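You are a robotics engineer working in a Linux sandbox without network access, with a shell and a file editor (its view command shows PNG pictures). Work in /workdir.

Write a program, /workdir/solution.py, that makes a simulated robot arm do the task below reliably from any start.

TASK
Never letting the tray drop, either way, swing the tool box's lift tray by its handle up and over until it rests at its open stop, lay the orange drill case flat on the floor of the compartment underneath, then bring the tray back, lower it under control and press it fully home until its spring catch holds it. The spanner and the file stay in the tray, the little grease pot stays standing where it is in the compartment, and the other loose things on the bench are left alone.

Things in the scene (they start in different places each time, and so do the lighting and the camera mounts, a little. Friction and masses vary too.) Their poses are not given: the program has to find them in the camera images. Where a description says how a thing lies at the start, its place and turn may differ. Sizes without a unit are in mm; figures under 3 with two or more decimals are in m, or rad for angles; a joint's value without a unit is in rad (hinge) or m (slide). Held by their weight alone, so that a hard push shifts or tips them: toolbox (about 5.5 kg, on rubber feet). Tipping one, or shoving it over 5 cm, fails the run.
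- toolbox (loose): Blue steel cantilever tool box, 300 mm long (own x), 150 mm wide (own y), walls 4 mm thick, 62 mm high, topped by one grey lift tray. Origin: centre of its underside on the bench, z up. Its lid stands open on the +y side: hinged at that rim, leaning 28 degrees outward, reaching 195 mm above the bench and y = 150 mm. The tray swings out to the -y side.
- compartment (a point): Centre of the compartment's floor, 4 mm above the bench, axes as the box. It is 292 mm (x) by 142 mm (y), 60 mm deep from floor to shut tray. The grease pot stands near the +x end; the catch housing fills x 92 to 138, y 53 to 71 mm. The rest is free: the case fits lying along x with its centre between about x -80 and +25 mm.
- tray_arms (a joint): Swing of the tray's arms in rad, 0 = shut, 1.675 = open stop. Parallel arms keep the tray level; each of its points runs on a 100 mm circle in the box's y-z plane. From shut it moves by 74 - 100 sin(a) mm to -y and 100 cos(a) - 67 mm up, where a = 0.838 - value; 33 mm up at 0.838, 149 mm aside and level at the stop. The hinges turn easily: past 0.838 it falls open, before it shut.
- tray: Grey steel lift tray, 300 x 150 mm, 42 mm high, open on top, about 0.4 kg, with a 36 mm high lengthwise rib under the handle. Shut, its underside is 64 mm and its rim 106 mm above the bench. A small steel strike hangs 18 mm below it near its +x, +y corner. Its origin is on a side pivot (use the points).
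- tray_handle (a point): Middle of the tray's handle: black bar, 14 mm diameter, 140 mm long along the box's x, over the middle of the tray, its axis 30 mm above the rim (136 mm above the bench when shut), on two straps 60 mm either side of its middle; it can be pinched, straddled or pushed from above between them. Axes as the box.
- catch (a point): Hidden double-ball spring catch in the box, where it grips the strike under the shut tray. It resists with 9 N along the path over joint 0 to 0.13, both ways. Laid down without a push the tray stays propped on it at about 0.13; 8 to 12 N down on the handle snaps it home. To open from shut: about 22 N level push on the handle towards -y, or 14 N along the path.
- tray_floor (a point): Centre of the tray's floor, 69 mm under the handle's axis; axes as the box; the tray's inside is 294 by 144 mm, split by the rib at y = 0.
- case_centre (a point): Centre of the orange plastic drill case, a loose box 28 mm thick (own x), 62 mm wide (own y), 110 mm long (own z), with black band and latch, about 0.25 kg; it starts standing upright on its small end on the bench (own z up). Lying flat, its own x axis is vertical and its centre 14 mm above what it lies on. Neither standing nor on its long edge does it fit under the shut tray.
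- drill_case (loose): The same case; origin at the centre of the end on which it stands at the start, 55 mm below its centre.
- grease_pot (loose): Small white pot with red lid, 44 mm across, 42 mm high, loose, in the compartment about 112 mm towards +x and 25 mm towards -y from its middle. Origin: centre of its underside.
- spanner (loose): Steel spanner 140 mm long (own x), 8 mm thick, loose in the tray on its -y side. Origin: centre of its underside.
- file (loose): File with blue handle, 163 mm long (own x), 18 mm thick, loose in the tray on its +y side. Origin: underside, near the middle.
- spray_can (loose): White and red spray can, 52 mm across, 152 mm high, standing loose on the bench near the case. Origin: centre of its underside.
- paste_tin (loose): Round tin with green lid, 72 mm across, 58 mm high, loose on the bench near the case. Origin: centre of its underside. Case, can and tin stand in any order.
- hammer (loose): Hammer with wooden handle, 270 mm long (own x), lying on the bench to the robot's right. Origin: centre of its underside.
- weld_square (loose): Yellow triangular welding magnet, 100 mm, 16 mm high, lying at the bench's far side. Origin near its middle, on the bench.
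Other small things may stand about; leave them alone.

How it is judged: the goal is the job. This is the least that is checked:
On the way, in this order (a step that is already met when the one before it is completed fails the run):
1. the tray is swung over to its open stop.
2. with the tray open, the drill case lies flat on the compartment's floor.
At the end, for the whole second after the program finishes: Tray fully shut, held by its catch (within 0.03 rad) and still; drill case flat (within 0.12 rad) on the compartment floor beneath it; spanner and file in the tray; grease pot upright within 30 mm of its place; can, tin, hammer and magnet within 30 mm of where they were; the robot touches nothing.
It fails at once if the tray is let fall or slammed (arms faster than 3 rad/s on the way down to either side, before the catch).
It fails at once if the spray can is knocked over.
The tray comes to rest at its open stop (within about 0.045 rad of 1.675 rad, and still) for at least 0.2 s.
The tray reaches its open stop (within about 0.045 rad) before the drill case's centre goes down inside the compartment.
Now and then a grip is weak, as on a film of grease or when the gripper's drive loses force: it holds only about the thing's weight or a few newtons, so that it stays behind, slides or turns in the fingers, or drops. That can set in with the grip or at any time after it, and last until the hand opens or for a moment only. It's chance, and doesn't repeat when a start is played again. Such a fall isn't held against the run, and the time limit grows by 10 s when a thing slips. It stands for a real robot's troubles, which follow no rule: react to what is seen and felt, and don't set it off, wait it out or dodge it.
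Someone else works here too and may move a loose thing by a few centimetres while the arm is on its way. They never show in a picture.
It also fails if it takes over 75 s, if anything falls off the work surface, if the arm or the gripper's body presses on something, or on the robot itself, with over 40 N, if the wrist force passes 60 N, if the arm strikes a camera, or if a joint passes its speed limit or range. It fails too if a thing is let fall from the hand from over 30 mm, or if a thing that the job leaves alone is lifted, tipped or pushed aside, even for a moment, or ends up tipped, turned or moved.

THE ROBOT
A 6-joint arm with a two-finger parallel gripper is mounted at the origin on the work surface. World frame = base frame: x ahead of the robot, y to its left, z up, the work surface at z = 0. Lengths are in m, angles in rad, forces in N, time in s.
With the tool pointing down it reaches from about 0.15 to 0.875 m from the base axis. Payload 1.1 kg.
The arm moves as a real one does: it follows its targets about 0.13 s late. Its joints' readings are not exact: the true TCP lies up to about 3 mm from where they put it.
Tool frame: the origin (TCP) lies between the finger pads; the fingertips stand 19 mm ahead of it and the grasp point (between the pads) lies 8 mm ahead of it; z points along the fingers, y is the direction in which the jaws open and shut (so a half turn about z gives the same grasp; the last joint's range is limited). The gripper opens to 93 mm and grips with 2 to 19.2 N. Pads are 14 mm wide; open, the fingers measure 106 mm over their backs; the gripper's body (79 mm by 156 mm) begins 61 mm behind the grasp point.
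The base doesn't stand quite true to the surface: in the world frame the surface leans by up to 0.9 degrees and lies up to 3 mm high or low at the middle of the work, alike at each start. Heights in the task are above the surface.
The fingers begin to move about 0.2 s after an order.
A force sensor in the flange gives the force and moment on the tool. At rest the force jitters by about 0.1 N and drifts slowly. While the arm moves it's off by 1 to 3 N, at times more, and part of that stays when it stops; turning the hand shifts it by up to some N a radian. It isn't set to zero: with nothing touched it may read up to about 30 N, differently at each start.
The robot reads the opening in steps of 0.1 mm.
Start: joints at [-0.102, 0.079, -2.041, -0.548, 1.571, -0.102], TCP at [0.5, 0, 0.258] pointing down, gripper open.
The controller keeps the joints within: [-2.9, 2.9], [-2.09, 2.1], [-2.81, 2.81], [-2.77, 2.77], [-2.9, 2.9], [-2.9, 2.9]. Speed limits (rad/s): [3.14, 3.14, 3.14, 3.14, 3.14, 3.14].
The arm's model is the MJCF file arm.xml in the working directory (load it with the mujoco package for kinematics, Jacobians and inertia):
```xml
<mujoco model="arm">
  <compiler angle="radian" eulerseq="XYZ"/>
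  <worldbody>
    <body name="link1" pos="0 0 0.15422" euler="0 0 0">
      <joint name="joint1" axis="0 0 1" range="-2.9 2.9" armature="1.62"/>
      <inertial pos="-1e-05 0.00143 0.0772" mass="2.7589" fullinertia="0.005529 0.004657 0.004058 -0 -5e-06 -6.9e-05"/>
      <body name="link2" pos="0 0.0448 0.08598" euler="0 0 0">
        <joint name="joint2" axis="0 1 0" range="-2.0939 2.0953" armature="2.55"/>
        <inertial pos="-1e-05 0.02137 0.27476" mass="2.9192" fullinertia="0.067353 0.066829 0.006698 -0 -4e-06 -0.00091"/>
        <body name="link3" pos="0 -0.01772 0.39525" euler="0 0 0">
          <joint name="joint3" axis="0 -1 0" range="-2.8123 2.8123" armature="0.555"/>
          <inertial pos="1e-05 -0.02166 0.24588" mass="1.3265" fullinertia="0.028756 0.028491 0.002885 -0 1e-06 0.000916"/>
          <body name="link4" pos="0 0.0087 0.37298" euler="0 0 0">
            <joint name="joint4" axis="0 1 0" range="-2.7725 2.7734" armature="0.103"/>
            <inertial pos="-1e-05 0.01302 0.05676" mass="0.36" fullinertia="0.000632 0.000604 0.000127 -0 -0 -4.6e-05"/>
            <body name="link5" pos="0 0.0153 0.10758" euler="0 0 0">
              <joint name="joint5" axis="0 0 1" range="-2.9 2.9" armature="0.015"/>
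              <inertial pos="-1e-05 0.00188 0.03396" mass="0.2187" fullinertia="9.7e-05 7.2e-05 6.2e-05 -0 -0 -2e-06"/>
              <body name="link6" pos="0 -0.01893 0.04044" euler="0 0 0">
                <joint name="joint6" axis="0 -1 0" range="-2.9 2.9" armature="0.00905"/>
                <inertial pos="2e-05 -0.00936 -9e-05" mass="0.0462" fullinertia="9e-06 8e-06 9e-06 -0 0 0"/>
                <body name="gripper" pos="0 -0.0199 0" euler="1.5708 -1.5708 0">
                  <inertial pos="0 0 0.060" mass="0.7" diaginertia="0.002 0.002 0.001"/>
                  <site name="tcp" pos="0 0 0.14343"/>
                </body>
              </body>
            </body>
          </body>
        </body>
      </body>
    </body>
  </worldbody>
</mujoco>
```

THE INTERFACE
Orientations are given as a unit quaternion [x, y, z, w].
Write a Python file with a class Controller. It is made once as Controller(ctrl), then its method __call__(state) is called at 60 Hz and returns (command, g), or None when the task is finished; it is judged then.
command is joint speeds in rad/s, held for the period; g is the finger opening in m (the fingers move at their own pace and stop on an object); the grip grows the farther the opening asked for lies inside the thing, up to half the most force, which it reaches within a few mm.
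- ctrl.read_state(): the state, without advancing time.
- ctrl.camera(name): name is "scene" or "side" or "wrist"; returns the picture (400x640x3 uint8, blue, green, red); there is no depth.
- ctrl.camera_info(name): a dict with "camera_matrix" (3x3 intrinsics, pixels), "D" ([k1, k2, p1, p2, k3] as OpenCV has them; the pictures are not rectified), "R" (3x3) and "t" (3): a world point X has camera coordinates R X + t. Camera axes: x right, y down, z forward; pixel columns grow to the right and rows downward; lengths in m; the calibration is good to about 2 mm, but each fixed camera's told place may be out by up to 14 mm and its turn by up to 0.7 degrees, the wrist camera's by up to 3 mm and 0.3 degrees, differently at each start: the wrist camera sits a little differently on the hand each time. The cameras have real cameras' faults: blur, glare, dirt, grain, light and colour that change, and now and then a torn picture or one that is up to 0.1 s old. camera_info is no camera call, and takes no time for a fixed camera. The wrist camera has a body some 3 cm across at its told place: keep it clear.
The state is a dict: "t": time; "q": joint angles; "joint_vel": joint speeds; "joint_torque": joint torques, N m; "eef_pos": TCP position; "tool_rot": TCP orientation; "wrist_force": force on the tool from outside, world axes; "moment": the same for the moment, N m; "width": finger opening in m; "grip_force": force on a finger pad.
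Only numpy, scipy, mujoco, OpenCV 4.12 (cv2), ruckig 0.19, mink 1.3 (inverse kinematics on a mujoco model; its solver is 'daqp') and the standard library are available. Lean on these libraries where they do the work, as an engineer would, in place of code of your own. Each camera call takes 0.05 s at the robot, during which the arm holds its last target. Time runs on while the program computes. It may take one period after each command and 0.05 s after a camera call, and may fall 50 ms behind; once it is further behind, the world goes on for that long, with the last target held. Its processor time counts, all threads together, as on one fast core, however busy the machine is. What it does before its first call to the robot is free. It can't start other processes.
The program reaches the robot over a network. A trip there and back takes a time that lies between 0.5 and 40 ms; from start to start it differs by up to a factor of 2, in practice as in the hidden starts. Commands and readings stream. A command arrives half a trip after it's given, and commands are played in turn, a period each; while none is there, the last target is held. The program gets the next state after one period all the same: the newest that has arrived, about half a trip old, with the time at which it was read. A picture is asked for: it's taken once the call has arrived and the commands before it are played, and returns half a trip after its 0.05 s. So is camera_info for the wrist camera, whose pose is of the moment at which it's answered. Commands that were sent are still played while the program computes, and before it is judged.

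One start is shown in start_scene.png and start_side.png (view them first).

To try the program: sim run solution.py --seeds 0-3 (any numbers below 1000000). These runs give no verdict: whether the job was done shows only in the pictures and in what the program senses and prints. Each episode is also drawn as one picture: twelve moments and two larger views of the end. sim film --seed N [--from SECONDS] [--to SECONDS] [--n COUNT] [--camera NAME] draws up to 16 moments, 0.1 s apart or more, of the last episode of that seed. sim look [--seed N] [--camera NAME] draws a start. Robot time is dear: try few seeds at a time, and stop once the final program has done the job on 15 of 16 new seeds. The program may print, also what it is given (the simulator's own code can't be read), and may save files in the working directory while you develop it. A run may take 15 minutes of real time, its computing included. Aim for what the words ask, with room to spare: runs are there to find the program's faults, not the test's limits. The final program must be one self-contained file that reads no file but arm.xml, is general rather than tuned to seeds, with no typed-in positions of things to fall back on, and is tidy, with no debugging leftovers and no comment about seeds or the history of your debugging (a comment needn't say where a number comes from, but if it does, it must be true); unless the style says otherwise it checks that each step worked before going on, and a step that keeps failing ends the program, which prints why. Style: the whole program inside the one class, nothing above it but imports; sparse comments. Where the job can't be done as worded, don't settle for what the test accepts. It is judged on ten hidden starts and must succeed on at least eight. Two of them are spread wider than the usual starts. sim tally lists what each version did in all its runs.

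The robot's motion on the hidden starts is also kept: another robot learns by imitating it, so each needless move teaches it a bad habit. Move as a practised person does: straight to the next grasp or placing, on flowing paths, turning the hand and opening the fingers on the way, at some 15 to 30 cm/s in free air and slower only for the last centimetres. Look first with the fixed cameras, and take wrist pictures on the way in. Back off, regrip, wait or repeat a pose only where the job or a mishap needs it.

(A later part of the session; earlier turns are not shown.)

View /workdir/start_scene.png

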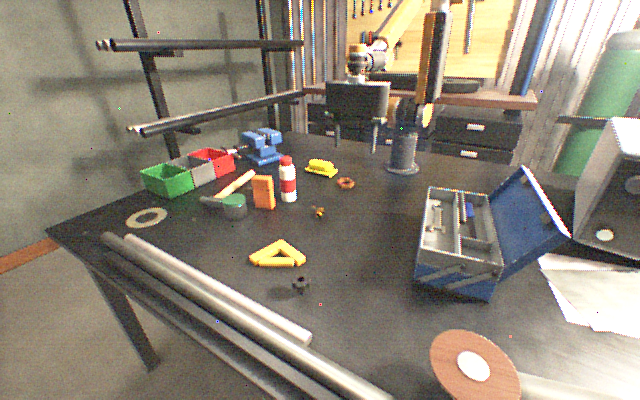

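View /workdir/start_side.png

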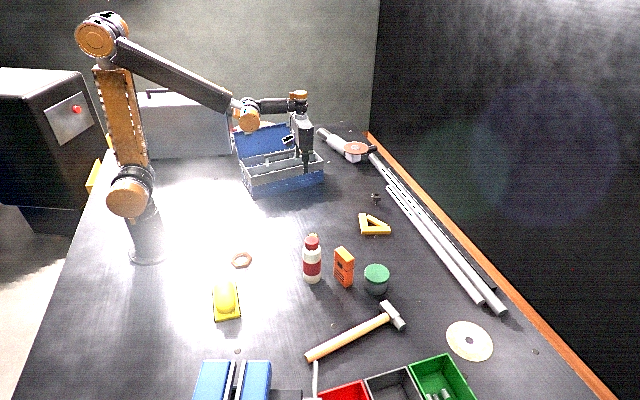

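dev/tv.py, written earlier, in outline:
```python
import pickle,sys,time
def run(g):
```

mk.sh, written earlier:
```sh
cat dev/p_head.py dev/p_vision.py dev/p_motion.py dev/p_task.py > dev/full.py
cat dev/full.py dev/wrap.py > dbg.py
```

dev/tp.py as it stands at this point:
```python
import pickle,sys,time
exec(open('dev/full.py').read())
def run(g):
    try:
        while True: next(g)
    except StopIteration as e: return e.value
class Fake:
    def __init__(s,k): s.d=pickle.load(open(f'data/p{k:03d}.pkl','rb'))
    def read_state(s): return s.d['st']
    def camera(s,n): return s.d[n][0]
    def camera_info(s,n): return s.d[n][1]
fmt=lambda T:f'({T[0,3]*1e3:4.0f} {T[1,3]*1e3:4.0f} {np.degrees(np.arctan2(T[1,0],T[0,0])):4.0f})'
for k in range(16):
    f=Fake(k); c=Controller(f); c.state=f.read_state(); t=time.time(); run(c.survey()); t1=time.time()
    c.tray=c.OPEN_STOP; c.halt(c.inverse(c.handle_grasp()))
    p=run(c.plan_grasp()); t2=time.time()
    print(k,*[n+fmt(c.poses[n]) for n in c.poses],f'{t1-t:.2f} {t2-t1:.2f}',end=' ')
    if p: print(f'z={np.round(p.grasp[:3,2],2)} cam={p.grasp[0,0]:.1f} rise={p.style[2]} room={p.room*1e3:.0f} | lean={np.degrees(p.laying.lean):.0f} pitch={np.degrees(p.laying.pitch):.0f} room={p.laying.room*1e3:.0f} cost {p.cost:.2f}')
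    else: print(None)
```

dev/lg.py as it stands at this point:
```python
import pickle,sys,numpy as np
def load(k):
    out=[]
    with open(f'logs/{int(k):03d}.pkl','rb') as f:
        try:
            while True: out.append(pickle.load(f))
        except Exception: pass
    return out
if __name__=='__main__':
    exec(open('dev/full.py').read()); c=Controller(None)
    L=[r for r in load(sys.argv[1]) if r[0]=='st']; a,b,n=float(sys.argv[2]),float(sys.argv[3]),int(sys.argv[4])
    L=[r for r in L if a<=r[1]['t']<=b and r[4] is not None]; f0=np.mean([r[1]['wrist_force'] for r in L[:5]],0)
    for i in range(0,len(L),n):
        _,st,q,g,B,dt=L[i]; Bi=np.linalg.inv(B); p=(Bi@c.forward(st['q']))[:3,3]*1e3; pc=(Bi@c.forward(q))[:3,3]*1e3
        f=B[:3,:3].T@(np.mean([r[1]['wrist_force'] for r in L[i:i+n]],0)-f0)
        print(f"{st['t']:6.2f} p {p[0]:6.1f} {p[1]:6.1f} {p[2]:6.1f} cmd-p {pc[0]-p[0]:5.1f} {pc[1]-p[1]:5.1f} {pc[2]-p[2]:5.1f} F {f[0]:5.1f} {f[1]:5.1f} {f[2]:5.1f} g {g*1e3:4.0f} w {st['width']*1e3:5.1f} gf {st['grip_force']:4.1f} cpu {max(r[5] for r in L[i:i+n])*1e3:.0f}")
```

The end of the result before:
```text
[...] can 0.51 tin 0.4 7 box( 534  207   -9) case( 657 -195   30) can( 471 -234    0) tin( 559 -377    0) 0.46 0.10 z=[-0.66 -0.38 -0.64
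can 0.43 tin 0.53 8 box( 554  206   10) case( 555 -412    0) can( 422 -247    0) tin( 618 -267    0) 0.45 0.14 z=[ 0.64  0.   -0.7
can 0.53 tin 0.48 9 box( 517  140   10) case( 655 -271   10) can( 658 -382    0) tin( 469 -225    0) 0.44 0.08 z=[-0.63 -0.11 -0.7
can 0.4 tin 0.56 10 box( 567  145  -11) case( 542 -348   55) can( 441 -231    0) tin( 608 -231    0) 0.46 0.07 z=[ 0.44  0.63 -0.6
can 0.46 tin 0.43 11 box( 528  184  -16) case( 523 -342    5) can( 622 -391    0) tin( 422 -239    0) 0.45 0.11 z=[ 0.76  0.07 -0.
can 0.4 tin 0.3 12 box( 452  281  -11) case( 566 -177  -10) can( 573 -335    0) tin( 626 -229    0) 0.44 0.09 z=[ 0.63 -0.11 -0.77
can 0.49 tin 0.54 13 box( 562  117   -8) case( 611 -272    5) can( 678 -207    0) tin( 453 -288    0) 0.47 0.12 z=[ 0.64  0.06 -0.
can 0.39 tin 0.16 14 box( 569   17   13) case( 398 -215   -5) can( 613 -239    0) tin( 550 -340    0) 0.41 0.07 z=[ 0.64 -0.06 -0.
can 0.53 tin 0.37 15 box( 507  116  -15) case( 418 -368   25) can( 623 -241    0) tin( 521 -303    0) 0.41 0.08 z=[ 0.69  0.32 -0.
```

```bash
cd /workdir; sed -i "/print(name,round/d" dev/p_task.py; sh dev/mk.sh; cat > dev/tc.py <<'E'
src=open('dev/tp.py').read(); exec(src[:src.index('for k in range(16)')])
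tiles=[]
for k in (1,2,4,5,7,10):
    f=Fake(k); c=Controller(f); c.state=f.read_state(); run(c.survey()); V=run(c.fixed_views())+[run(c.look('wrist'))]
    T=c.poses['can']; row=[]
    for v in V[:2]:
        x=v.K@(np.linalg.inv(v.camera)@T@[0,0,.075,1])[:3]; u,w=(x[:2]/x[2]).astype(int)
        im=cv2.remap(f.d[v.name][0],*c.lenses[v.name].maps,1)
        a=cv2.resize(im,None,fx=7,fy=7,interpolation=cv2.INTER_CUBIC); L=np.linalg.inv(v.camera)@T; eye=np.linalg.inv(L)[:3,3]
        for p,t,n1,n2 in c.shapes['can'].edges:
            if max((eye-p)@n1,(eye-p)@n2)>0:
                x=v.K@(L[:3,:3]@p+L[:3,3]); cv2.circle(a,tuple(((x[:2]/x[2]+.5)*7).astype(int)),2,(255,0,0),-1)
        row.append(a[w*7-250:w*7+250,u*7-140:u*7+140])
    tiles.append(np.hstack(row))
cv2.imwrite('v.png',np.vstack([np.hstack(tiles[i:i+3]) for i in (0,3)]))
E
python dev/tc.py; sim run dbg.py --seeds 1
```

View /workdir/v.png

```text
seed 1: ran (24.48 s)
  peaks (forces smoothed over 0.04 s; joint_speed as a share of its limit): {'wrist_N': 20.28, 'joint_speed': 0.53}
  printed:
    LOG 1
    0.44 fit 0 ['scene0', 'side1'] p=[570 127   0] rv=[ 0.   0.  16.1] d=[ 50 -43   0] s=5.41
    0.64 fit 0 ['wrist2'] p=[555 134  -5] rv=[ 0.  0. 16.] d=[-15   6  -5] s=1.81
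    0.66 fit 0 ['scene0'] p=[567 127  -5] rv=[ 0.  0. 16.] d=[12 -6  0] s=3.32
    0.68 fit 0 ['side1'] p=[557 112  -5] rv=[ 0.  0. 16.] d=[  2 -21   0] s=3.78
    0.79 fit case ['scene0', 'side1'] p=[ 522 -253   50] rv=[  0.   0. -13.] d=[ 2 -3  0] s=0.96
    0.91 fit can ['scene0', 'side1'] p=[ 656 -274   -5] rv=[0. 0. 0.] d=[135  -8   0] s=0.49
    0.97 fit tin ['scene0', 'side1'] p=[ 544 -365   -5] rv=[0. 0. 0.] d=[ 23 -98   0] s=0.30
    0.97 > move_tray 1.675
    0.97 > take_handle
    2.11 fit 0 ['wrist3'] p=[558 133  -3] rv=[ 0.  0. 16.] d=[ 3 -1  2] s=1.92
    3.42 < take_handle True
    3.42 > swing_tray 1.675
    5.34 < swing_tray True
    5.63 fit 0 ['scene4', 'side5'] p=[555 136  -3] rv=[ 0.   0.  15.6] d=[-3  4  0] s=3.58
    5.65 fit 1.675 ['scene4', 'side5'] p=[555 136  -4] rv=[ 0.   0.  15.8] d=[-4  4 -1] s=5.60
    5.65 > find_things
    5.67 fit can ['scene4', 'side5'] p=[ 656 -274   -5] rv=[0. 0. 0.] d=[0 0 0] s=0.49
    5.68 fit can ['scene4', 'side5'] p=[ 656 -274   -5] rv=[0. 0. 0.] d=[0 0 0] s=0.49
    5.70 fit tin ['scene4', 'side5'] p=[ 544 -365   -5] rv=[0. 0. 0.] d=[0 0 0] s=0.32
    5.72 fit tin ['scene4', 'side5'] p=[ 544 -365   -5] rv=[0. 0. 0.] d=[0 0 0] s=0.32
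    5.73 fit case ['scene4', 'side5'] p=[ 522 -253   50] rv=[  0.    0.  -12.8] d=[1 0 0] s=0.93
    5.75 fit case ['scene4', 'side5'] p=[ 522 -253   50] rv=[  0.    0.  -13.2] d=[0 0 0] s=0.94
    5.75 < find_things 
    5.75 < move_tray 
    5.75 > stow_case
    5.75 > pick
    5.75 > plan_grasp
    5.85 < plan_grasp 
    5.85 plan [ 0.6209 -0.1664 -0.766 ] [ 0.7399 -0.1983  0.6428] 0 0.0218 0.2618 0.6109 1.2077
    7.76 fit case ['wrist6'] p=[ 531 -263   44] rv=[  0.    0.  -10.5] d=[ 9 -9 -6] s=0.39
    7.78 fit can ['wrist6'] p=[ 663 -286   -5] rv=[0. 0. 0.] d=[  8 -12   0] s=0.22
    7.78 fit tin ['wrist6'] p=[ 554 -379   -5] rv=[0. 0. 0.] d=[ 10 -15   0] s=0.31
    9.04 < pick True
    9.04 > place
    11.92 fit case ['wrist7'] p=[ 3 -2  4] rv=[-169.5   -0.   -60.4] d=[ 0 -2 -7] s=0.27
    11.95 fit case ['wrist7'] p=[-35  -2  53] rv=[-170.1   -0.   -58.7] d=[-38  -2  41] s=0.29
    11.95 lay 0.3491 0.5373 0.0071 [ 0.0029 -0.0023  0.0042]
    14.12 fit case ['wrist8'] p=[544 145  29] rv=[ 64.9 114.6 -49.2] d=[15 22 14] s=0.10
    14.12 < place False
    14.12 > find_case
    15.88 fit case ['wrist9', 'scene10', 'side11'] p=[719 -59  46] rv=[  0.    0.  -43.1] d=[ 188 -183   -6] s=0.13
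    15.93 fit case ['wrist9', 'scene10', 'side11'] p=[717 -62  21] rv=[ 40.5  -3.  -39.7] d=[ -1  -4 -25] s=0.28
    16.09 fit case ['wrist9', 'scene10', 'side11'] p=[458 333 166] rv=[ 0.   0.  84.9] d=[-73 209  55] s=0.22
    16.14 fit case ['wrist9', 'scene10', 'side11'] p=[461 340 158] rv=[-54.5   3.3  64.7] d=[ 4  7 -8] s=0.32
    16.29 fit case ['wrist9', 'scene10', 'side11'] p=[535 123   9] rv=[ 55.7  76.9 -55.7] d=[ 4 -1 -2] s=0.69
    16.34 fit case ['wrist9', 'scene10', 'side11'] p=[534 121  28] rv=[ 33.6  49.7 -72. ] d=[-1 -2 19] s=0.73
    16.49 fit case ['wrist9', 'scene10', 'side11'] p=[548 122  21] rv=[ 44.4  81.8 -44.4] d=[ 18  -2 -49] s=0.38
    16.54 fit case ['wrist9', 'scene10', 'side11'] p=[561 133  28] rv=[  1.8  63.3 -49. ] d=[13 12  6] s=0.75
    16.69 fit case ['wrist9', 'scene10', 'side11'] p=[536 121  24] rv=[86.9 27.4 27.4] d=[ 6 -3 -4] s=0.30
    16.74 fit case ['wrist9', 'scene10', 'side11'] p=[529 122   8] rv=[80.6 -2.6 63.6] d=[ -7   1 -16] s=0.59
    16.89 fit case ['wrist9', 'scene10', 'side11'] p=[539 121  33] rv=[86.4 29.5 29.5] d=[  8  -3 -55] s=0.25
    16.96 fit case ['wrist9', 'scene10', 'side11'] p=[531 125   8] rv=[73.8  6.  70. ] d=[ -8   5 -25] s=0.58
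    16.96 < find_case 
    16.96 < stow_case 
    16.96 > move_tray 0
    16.96 > take_handle
    18.30 fit 1.675 ['wrist12'] p=[560 133   0] rv=[ 0.   0.  15.6] d=[2 1 4] s=1.71
    19.60 < take_handle True
    19.60 > swing_tray 0
    21.63 < swing_tray True
    23.14 fit 0 ['wrist13', 'scene14', 'side15'] p=[558 133  -3] rv=[ 0.   0.  16.2] d=[-3  1 -3] s=8.85
    23.16 fit 0.13 ['wrist13', 'scene14', 'side15'] p=[555 136  -2] rv=[ 0.   0.  15.5] d=[-5  4 -3] s=6.32
    23.18 fit 1.675 ['wrist13', 'scene14', 'side15'] p=[558 133  -3] rv=[ 0.   0.  15.3] d=[-3  2 -3] s=5.79
    23.18 < move_tray 
seed 1 drawn, picture: /workdir/pics/film_19_1.png
1 run
```

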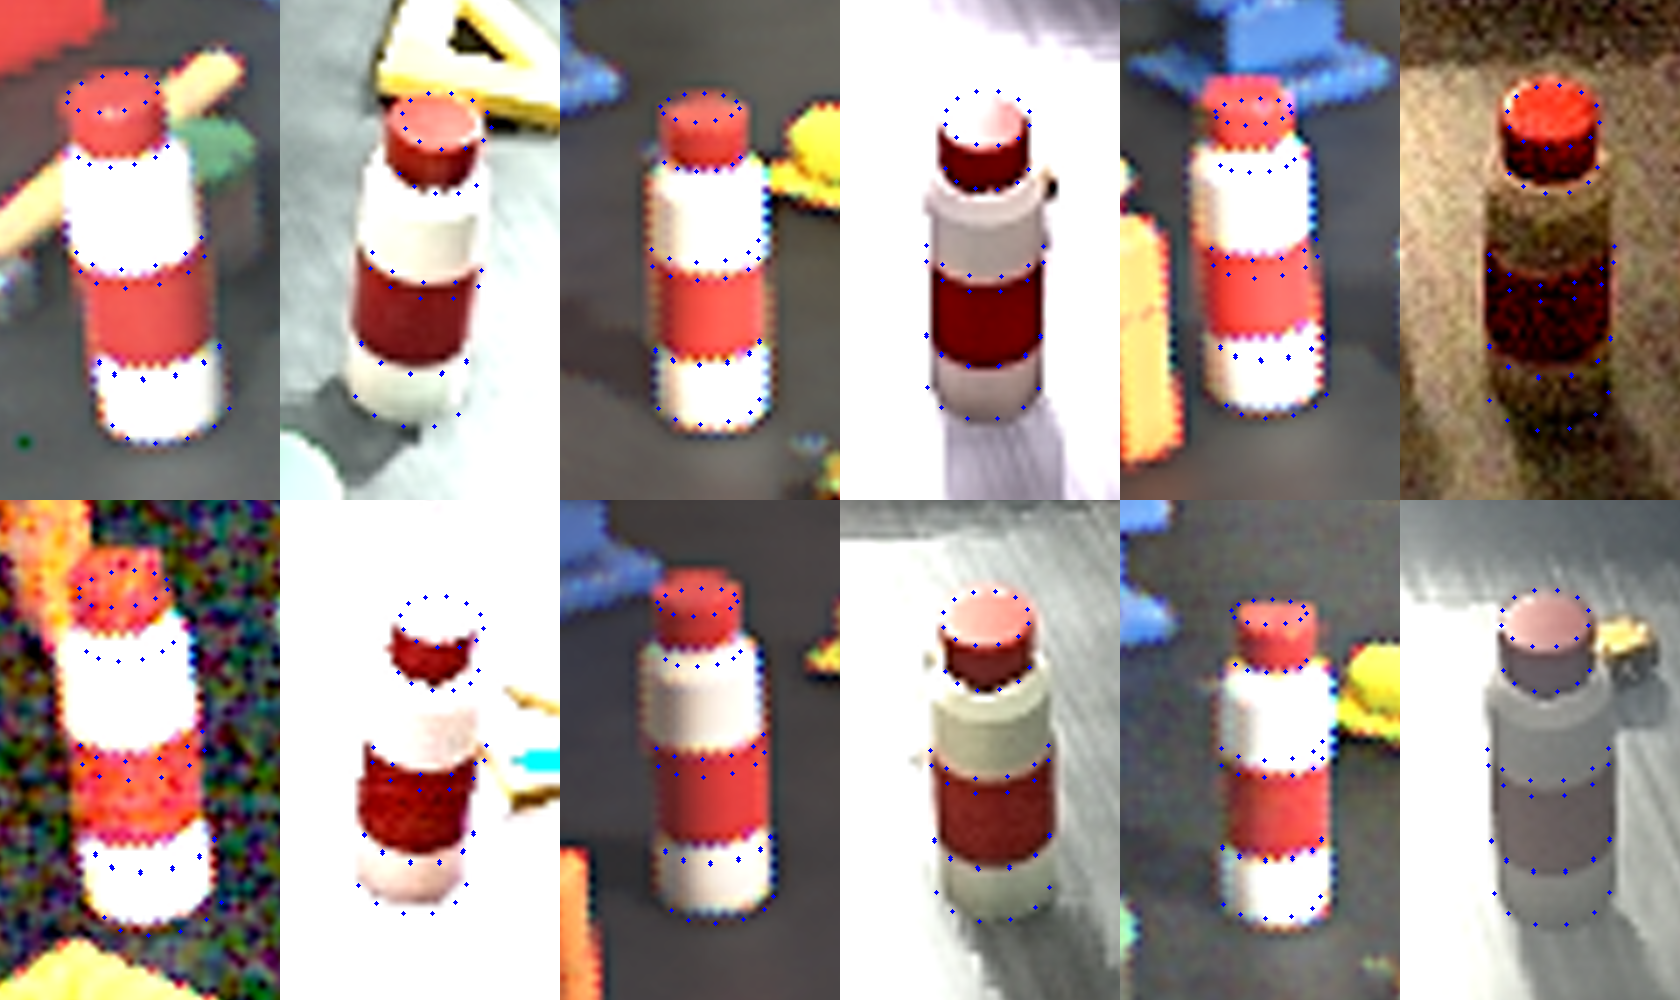

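```bash
cd /workdir; cat > dev/vf.py <<'E'
import sys; sys.path.insert(0,'dev')
from lg import load
exec(open('dev/full.py').read())
from tv import draw
exec(open('dev/full.py').read())
# usage: log:view ...
c=Controller(None); d=__import__('pickle').load(open('data/p000.pkl','rb'))
for n in ('scene','side','wrist'): c.add_lens(n,d[n][1])
tiles=[]
for a in sys.argv[1:]:
    k,j=map(int,a.split(':')); L=load(k)
    r=[r for r in L if r[0]=='im' and r[1]==j][0]; im=cv2.remap(r[3],*c.lenses[r[2]].maps,1)
    best={}
    for f in L:
        if f[0]=='fit' and j in dict(f[2]) and (f[1] not in best or f[4]>best[f[1]][4]): best[f[1]]=f
    for n,f in best.items(): draw(im,c,SimpleNamespace(camera=dict(f[2])[j],K=c.lenses[r[2]].K),n,f[3],(255,0,0) if n=='case' else (0,0,255))
    cv2.putText(im,f'{a} t={r[5]:.1f}',(5,20),0,.6,(0,255,0),2); tiles.append(im)
while len(tiles)%3: tiles.append(tiles[0]*0)
cv2.imwrite('v.png',np.vstack([np.hstack(tiles[i:i+3]) for i in range(0,len(tiles),3)]))
E
python dev/vf.py 1:3 1:6 1:7 1:8 1:9 1:10 1:12 1:13; python dev/lg.py 1 11.8 14.2 4
```

View /workdir/v.png

View /workdir/pics/film_19_1.png

```text
 11.81 p  -29.6    8.0  156.4 cmd-p  -0.3   1.5 -21.1 F  -0.0   0.2   0.0 g   40 w  62.1 gf  9.5 cpu 14
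 11.93 p  -29.9    9.1  141.3 cmd-p  -0.0   0.7 -13.1 F   0.1  -1.2   0.1 g   40 w  62.1 gf  9.5 cpu 13
 12.00 p  -29.2    9.2  136.9 cmd-p  -0.7   0.6 -15.1 F   0.9  -1.2   0.2 g   40 w  62.1 gf  9.5 cpu 0
 12.07 p  -28.7    9.3  131.5 cmd-p  -1.3   0.5 -16.0 F   0.8  -0.2  -0.8 g   40 w  62.1 gf  9.5 cpu 1
 12.13 p  -28.9    9.5  124.8 cmd-p  -1.2   0.3 -16.0 F   0.1  -0.1  -0.3 g   40 w  62.1 gf  9.5 cpu 0
 12.20 p  -29.1   10.0  118.0 cmd-p  -1.3  -0.2 -16.0 F   0.1   0.3   0.6 g   40 w  62.1 gf  9.5 cpu 0
 12.27 p  -29.2   10.6  111.1 cmd-p  -1.4  -0.8 -15.8 F   0.3  -0.4  -0.3 g   40 w  62.1 gf  9.5 cpu 0
 12.33 p  -29.5   10.5  104.2 cmd-p  -1.4  -0.7 -15.0 F   0.3  -1.0  -0.6 g   40 w  62.1 gf  9.5 cpu 1
 12.40 p  -29.8   10.3   97.5 cmd-p  -1.3  -0.5 -14.0 F  -0.1  -1.0   0.6 g   40 w  62.1 gf  9.5 cpu 0
 12.47 p  -30.1   10.1   91.1 cmd-p  -1.2  -0.3 -13.0 F  -0.6  -0.0   0.8 g   40 w  62.1 gf  9.5 cpu 0
 12.53 p  -30.3    9.9   85.2 cmd-p  -1.2  -0.1 -12.1 F   0.3  -0.5   0.3 g   40 w  62.1 gf  9.5 cpu 1
 12.60 p  -30.5    9.7   79.8 cmd-p  -1.2   0.1 -11.4 F   0.1  -0.4   0.4 g   40 w  62.1 gf  9.5 cpu 1
 12.67 p  -30.7    9.7   74.7 cmd-p  -1.2   0.1 -10.7 F  -0.4  -0.8   0.7 g   40 w  62.1 gf  9.5 cpu 0
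 12.73 p  -30.8    9.6   70.0 cmd-p  -1.2   0.2 -10.1 F  -0.8  -1.1   0.3 g   40 w  62.1 gf  9.5 cpu 0
 12.80 p  -31.0    9.6   65.6 cmd-p  -1.1   0.2  -9.6 F   0.3  -0.8  -0.4 g   40 w  62.1 gf  9.5 cpu 1
 12.87 p  -31.1    9.6   61.5 cmd-p  -1.1  -0.1  -9.4 F   0.8  -0.8  -0.4 g   40 w  62.1 gf  9.5 cpu 1
 12.93 p  -31.3    9.5   57.4 cmd-p  -1.0  -1.1  -9.0 F   0.5  -0.8   0.1 g   40 w  62.1 gf  9.5 cpu 0
 13.00 p  -31.5    9.1   53.5 cmd-p  -0.8  -2.3  -8.5 F  -0.4  -0.9   0.1 g   40 w  62.1 gf  9.5 cpu 1
 13.07 p  -31.9    8.4   49.6 cmd-p  -0.4  -3.3  -8.1 F  -0.1   0.0   0.1 g   40 w  62.1 gf  9.5 cpu 1
 13.13 p  -32.1    7.1   46.0 cmd-p  -0.2  -3.6  -7.9 F  -0.1  -0.4   1.8 g   40 w  62.1 gf  9.5 cpu 0
 13.20 p  -31.8    5.4   42.7 cmd-p  -0.4  -3.0  -7.9 F   0.2  -1.0   2.0 g   40 w  62.0 gf  9.6 cpu 0
 13.27 p  -31.6    3.8   39.6 cmd-p  -0.7  -2.2  -7.6 F   0.5  -0.5   1.9 g   40 w  61.9 gf  9.6 cpu 0
 13.33 p  -31.4    2.5   36.5 cmd-p  -0.9  -1.4  -7.1 F   0.3  -1.1   1.7 g   40 w  61.9 gf  9.6 cpu 1
 13.40 p  -31.3    1.6   33.5 cmd-p  -1.0  -0.9  -6.3 F  -0.3  -1.5   1.7 g   40 w  61.9 gf  9.6 cpu 0
 13.47 p  -31.3    1.0   30.8 cmd-p  -0.9  -0.5  -5.5 F  -0.2  -1.2   1.8 g   40 w  61.9 gf  9.6 cpu 1
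 13.53 p  -31.4    0.6   28.4 cmd-p  -0.8  -0.3  -4.8 F  -0.1  -1.2   1.6 g   40 w  61.9 gf  9.6 cpu 0
 13.60 p  -31.4    0.4   26.4 cmd-p  -0.8  -0.1  -4.3 F  -2.6  -1.1   7.9 g   40 w  61.9 gf  9.6 cpu 0
 13.67 p  -30.0    0.3   26.2 cmd-p  -2.2  -0.0  -5.4 F  -3.9  -0.6  13.8 g   40 w  61.9 gf  9.6 cpu 1
 13.73 p  -28.9    0.3   26.0 cmd-p  -0.6   0.0   0.0 F  -4.5   0.0  16.4 g   80 w  61.9 gf  9.6 cpu 0
 13.80 p  -28.5    0.2   26.0 cmd-p  -1.0   0.1   0.0 F  -2.6   0.5   9.9 g   80 w  61.9 gf  9.6 cpu 0
 13.87 p  -28.5    0.2   26.0 cmd-p  -1.0   0.1   0.0 F  -1.0   0.3   5.6 g   80 w  61.9 gf  9.6 cpu 0
 13.93 p  -28.7    0.0   25.8 cmd-p  -0.8   0.3   0.2 F  -0.1  -0.5   1.4 g   80 w  64.1 gf  0.0 cpu 17
 14.07 p  -28.8    0.1   25.7 cmd-p  -0.7   0.2   0.3 F   0.1  -0.6   1.8 g   80 w  78.8 gf  0.0 cpu 12
 14.13 p  -28.8    0.1   25.7 cmd-p  -0.7  -0.1   1.2 F   0.3  -0.7   1.8 g   90 w  79.7 gf  0.0 cpu 0
 14.20 p  -28.9    0.1   25.9 cmd-p  -0.6  -1.2   4.1 F   0.3  -0.6   1.8 g   90 w  79.9 gf  0.0 cpu 0
```

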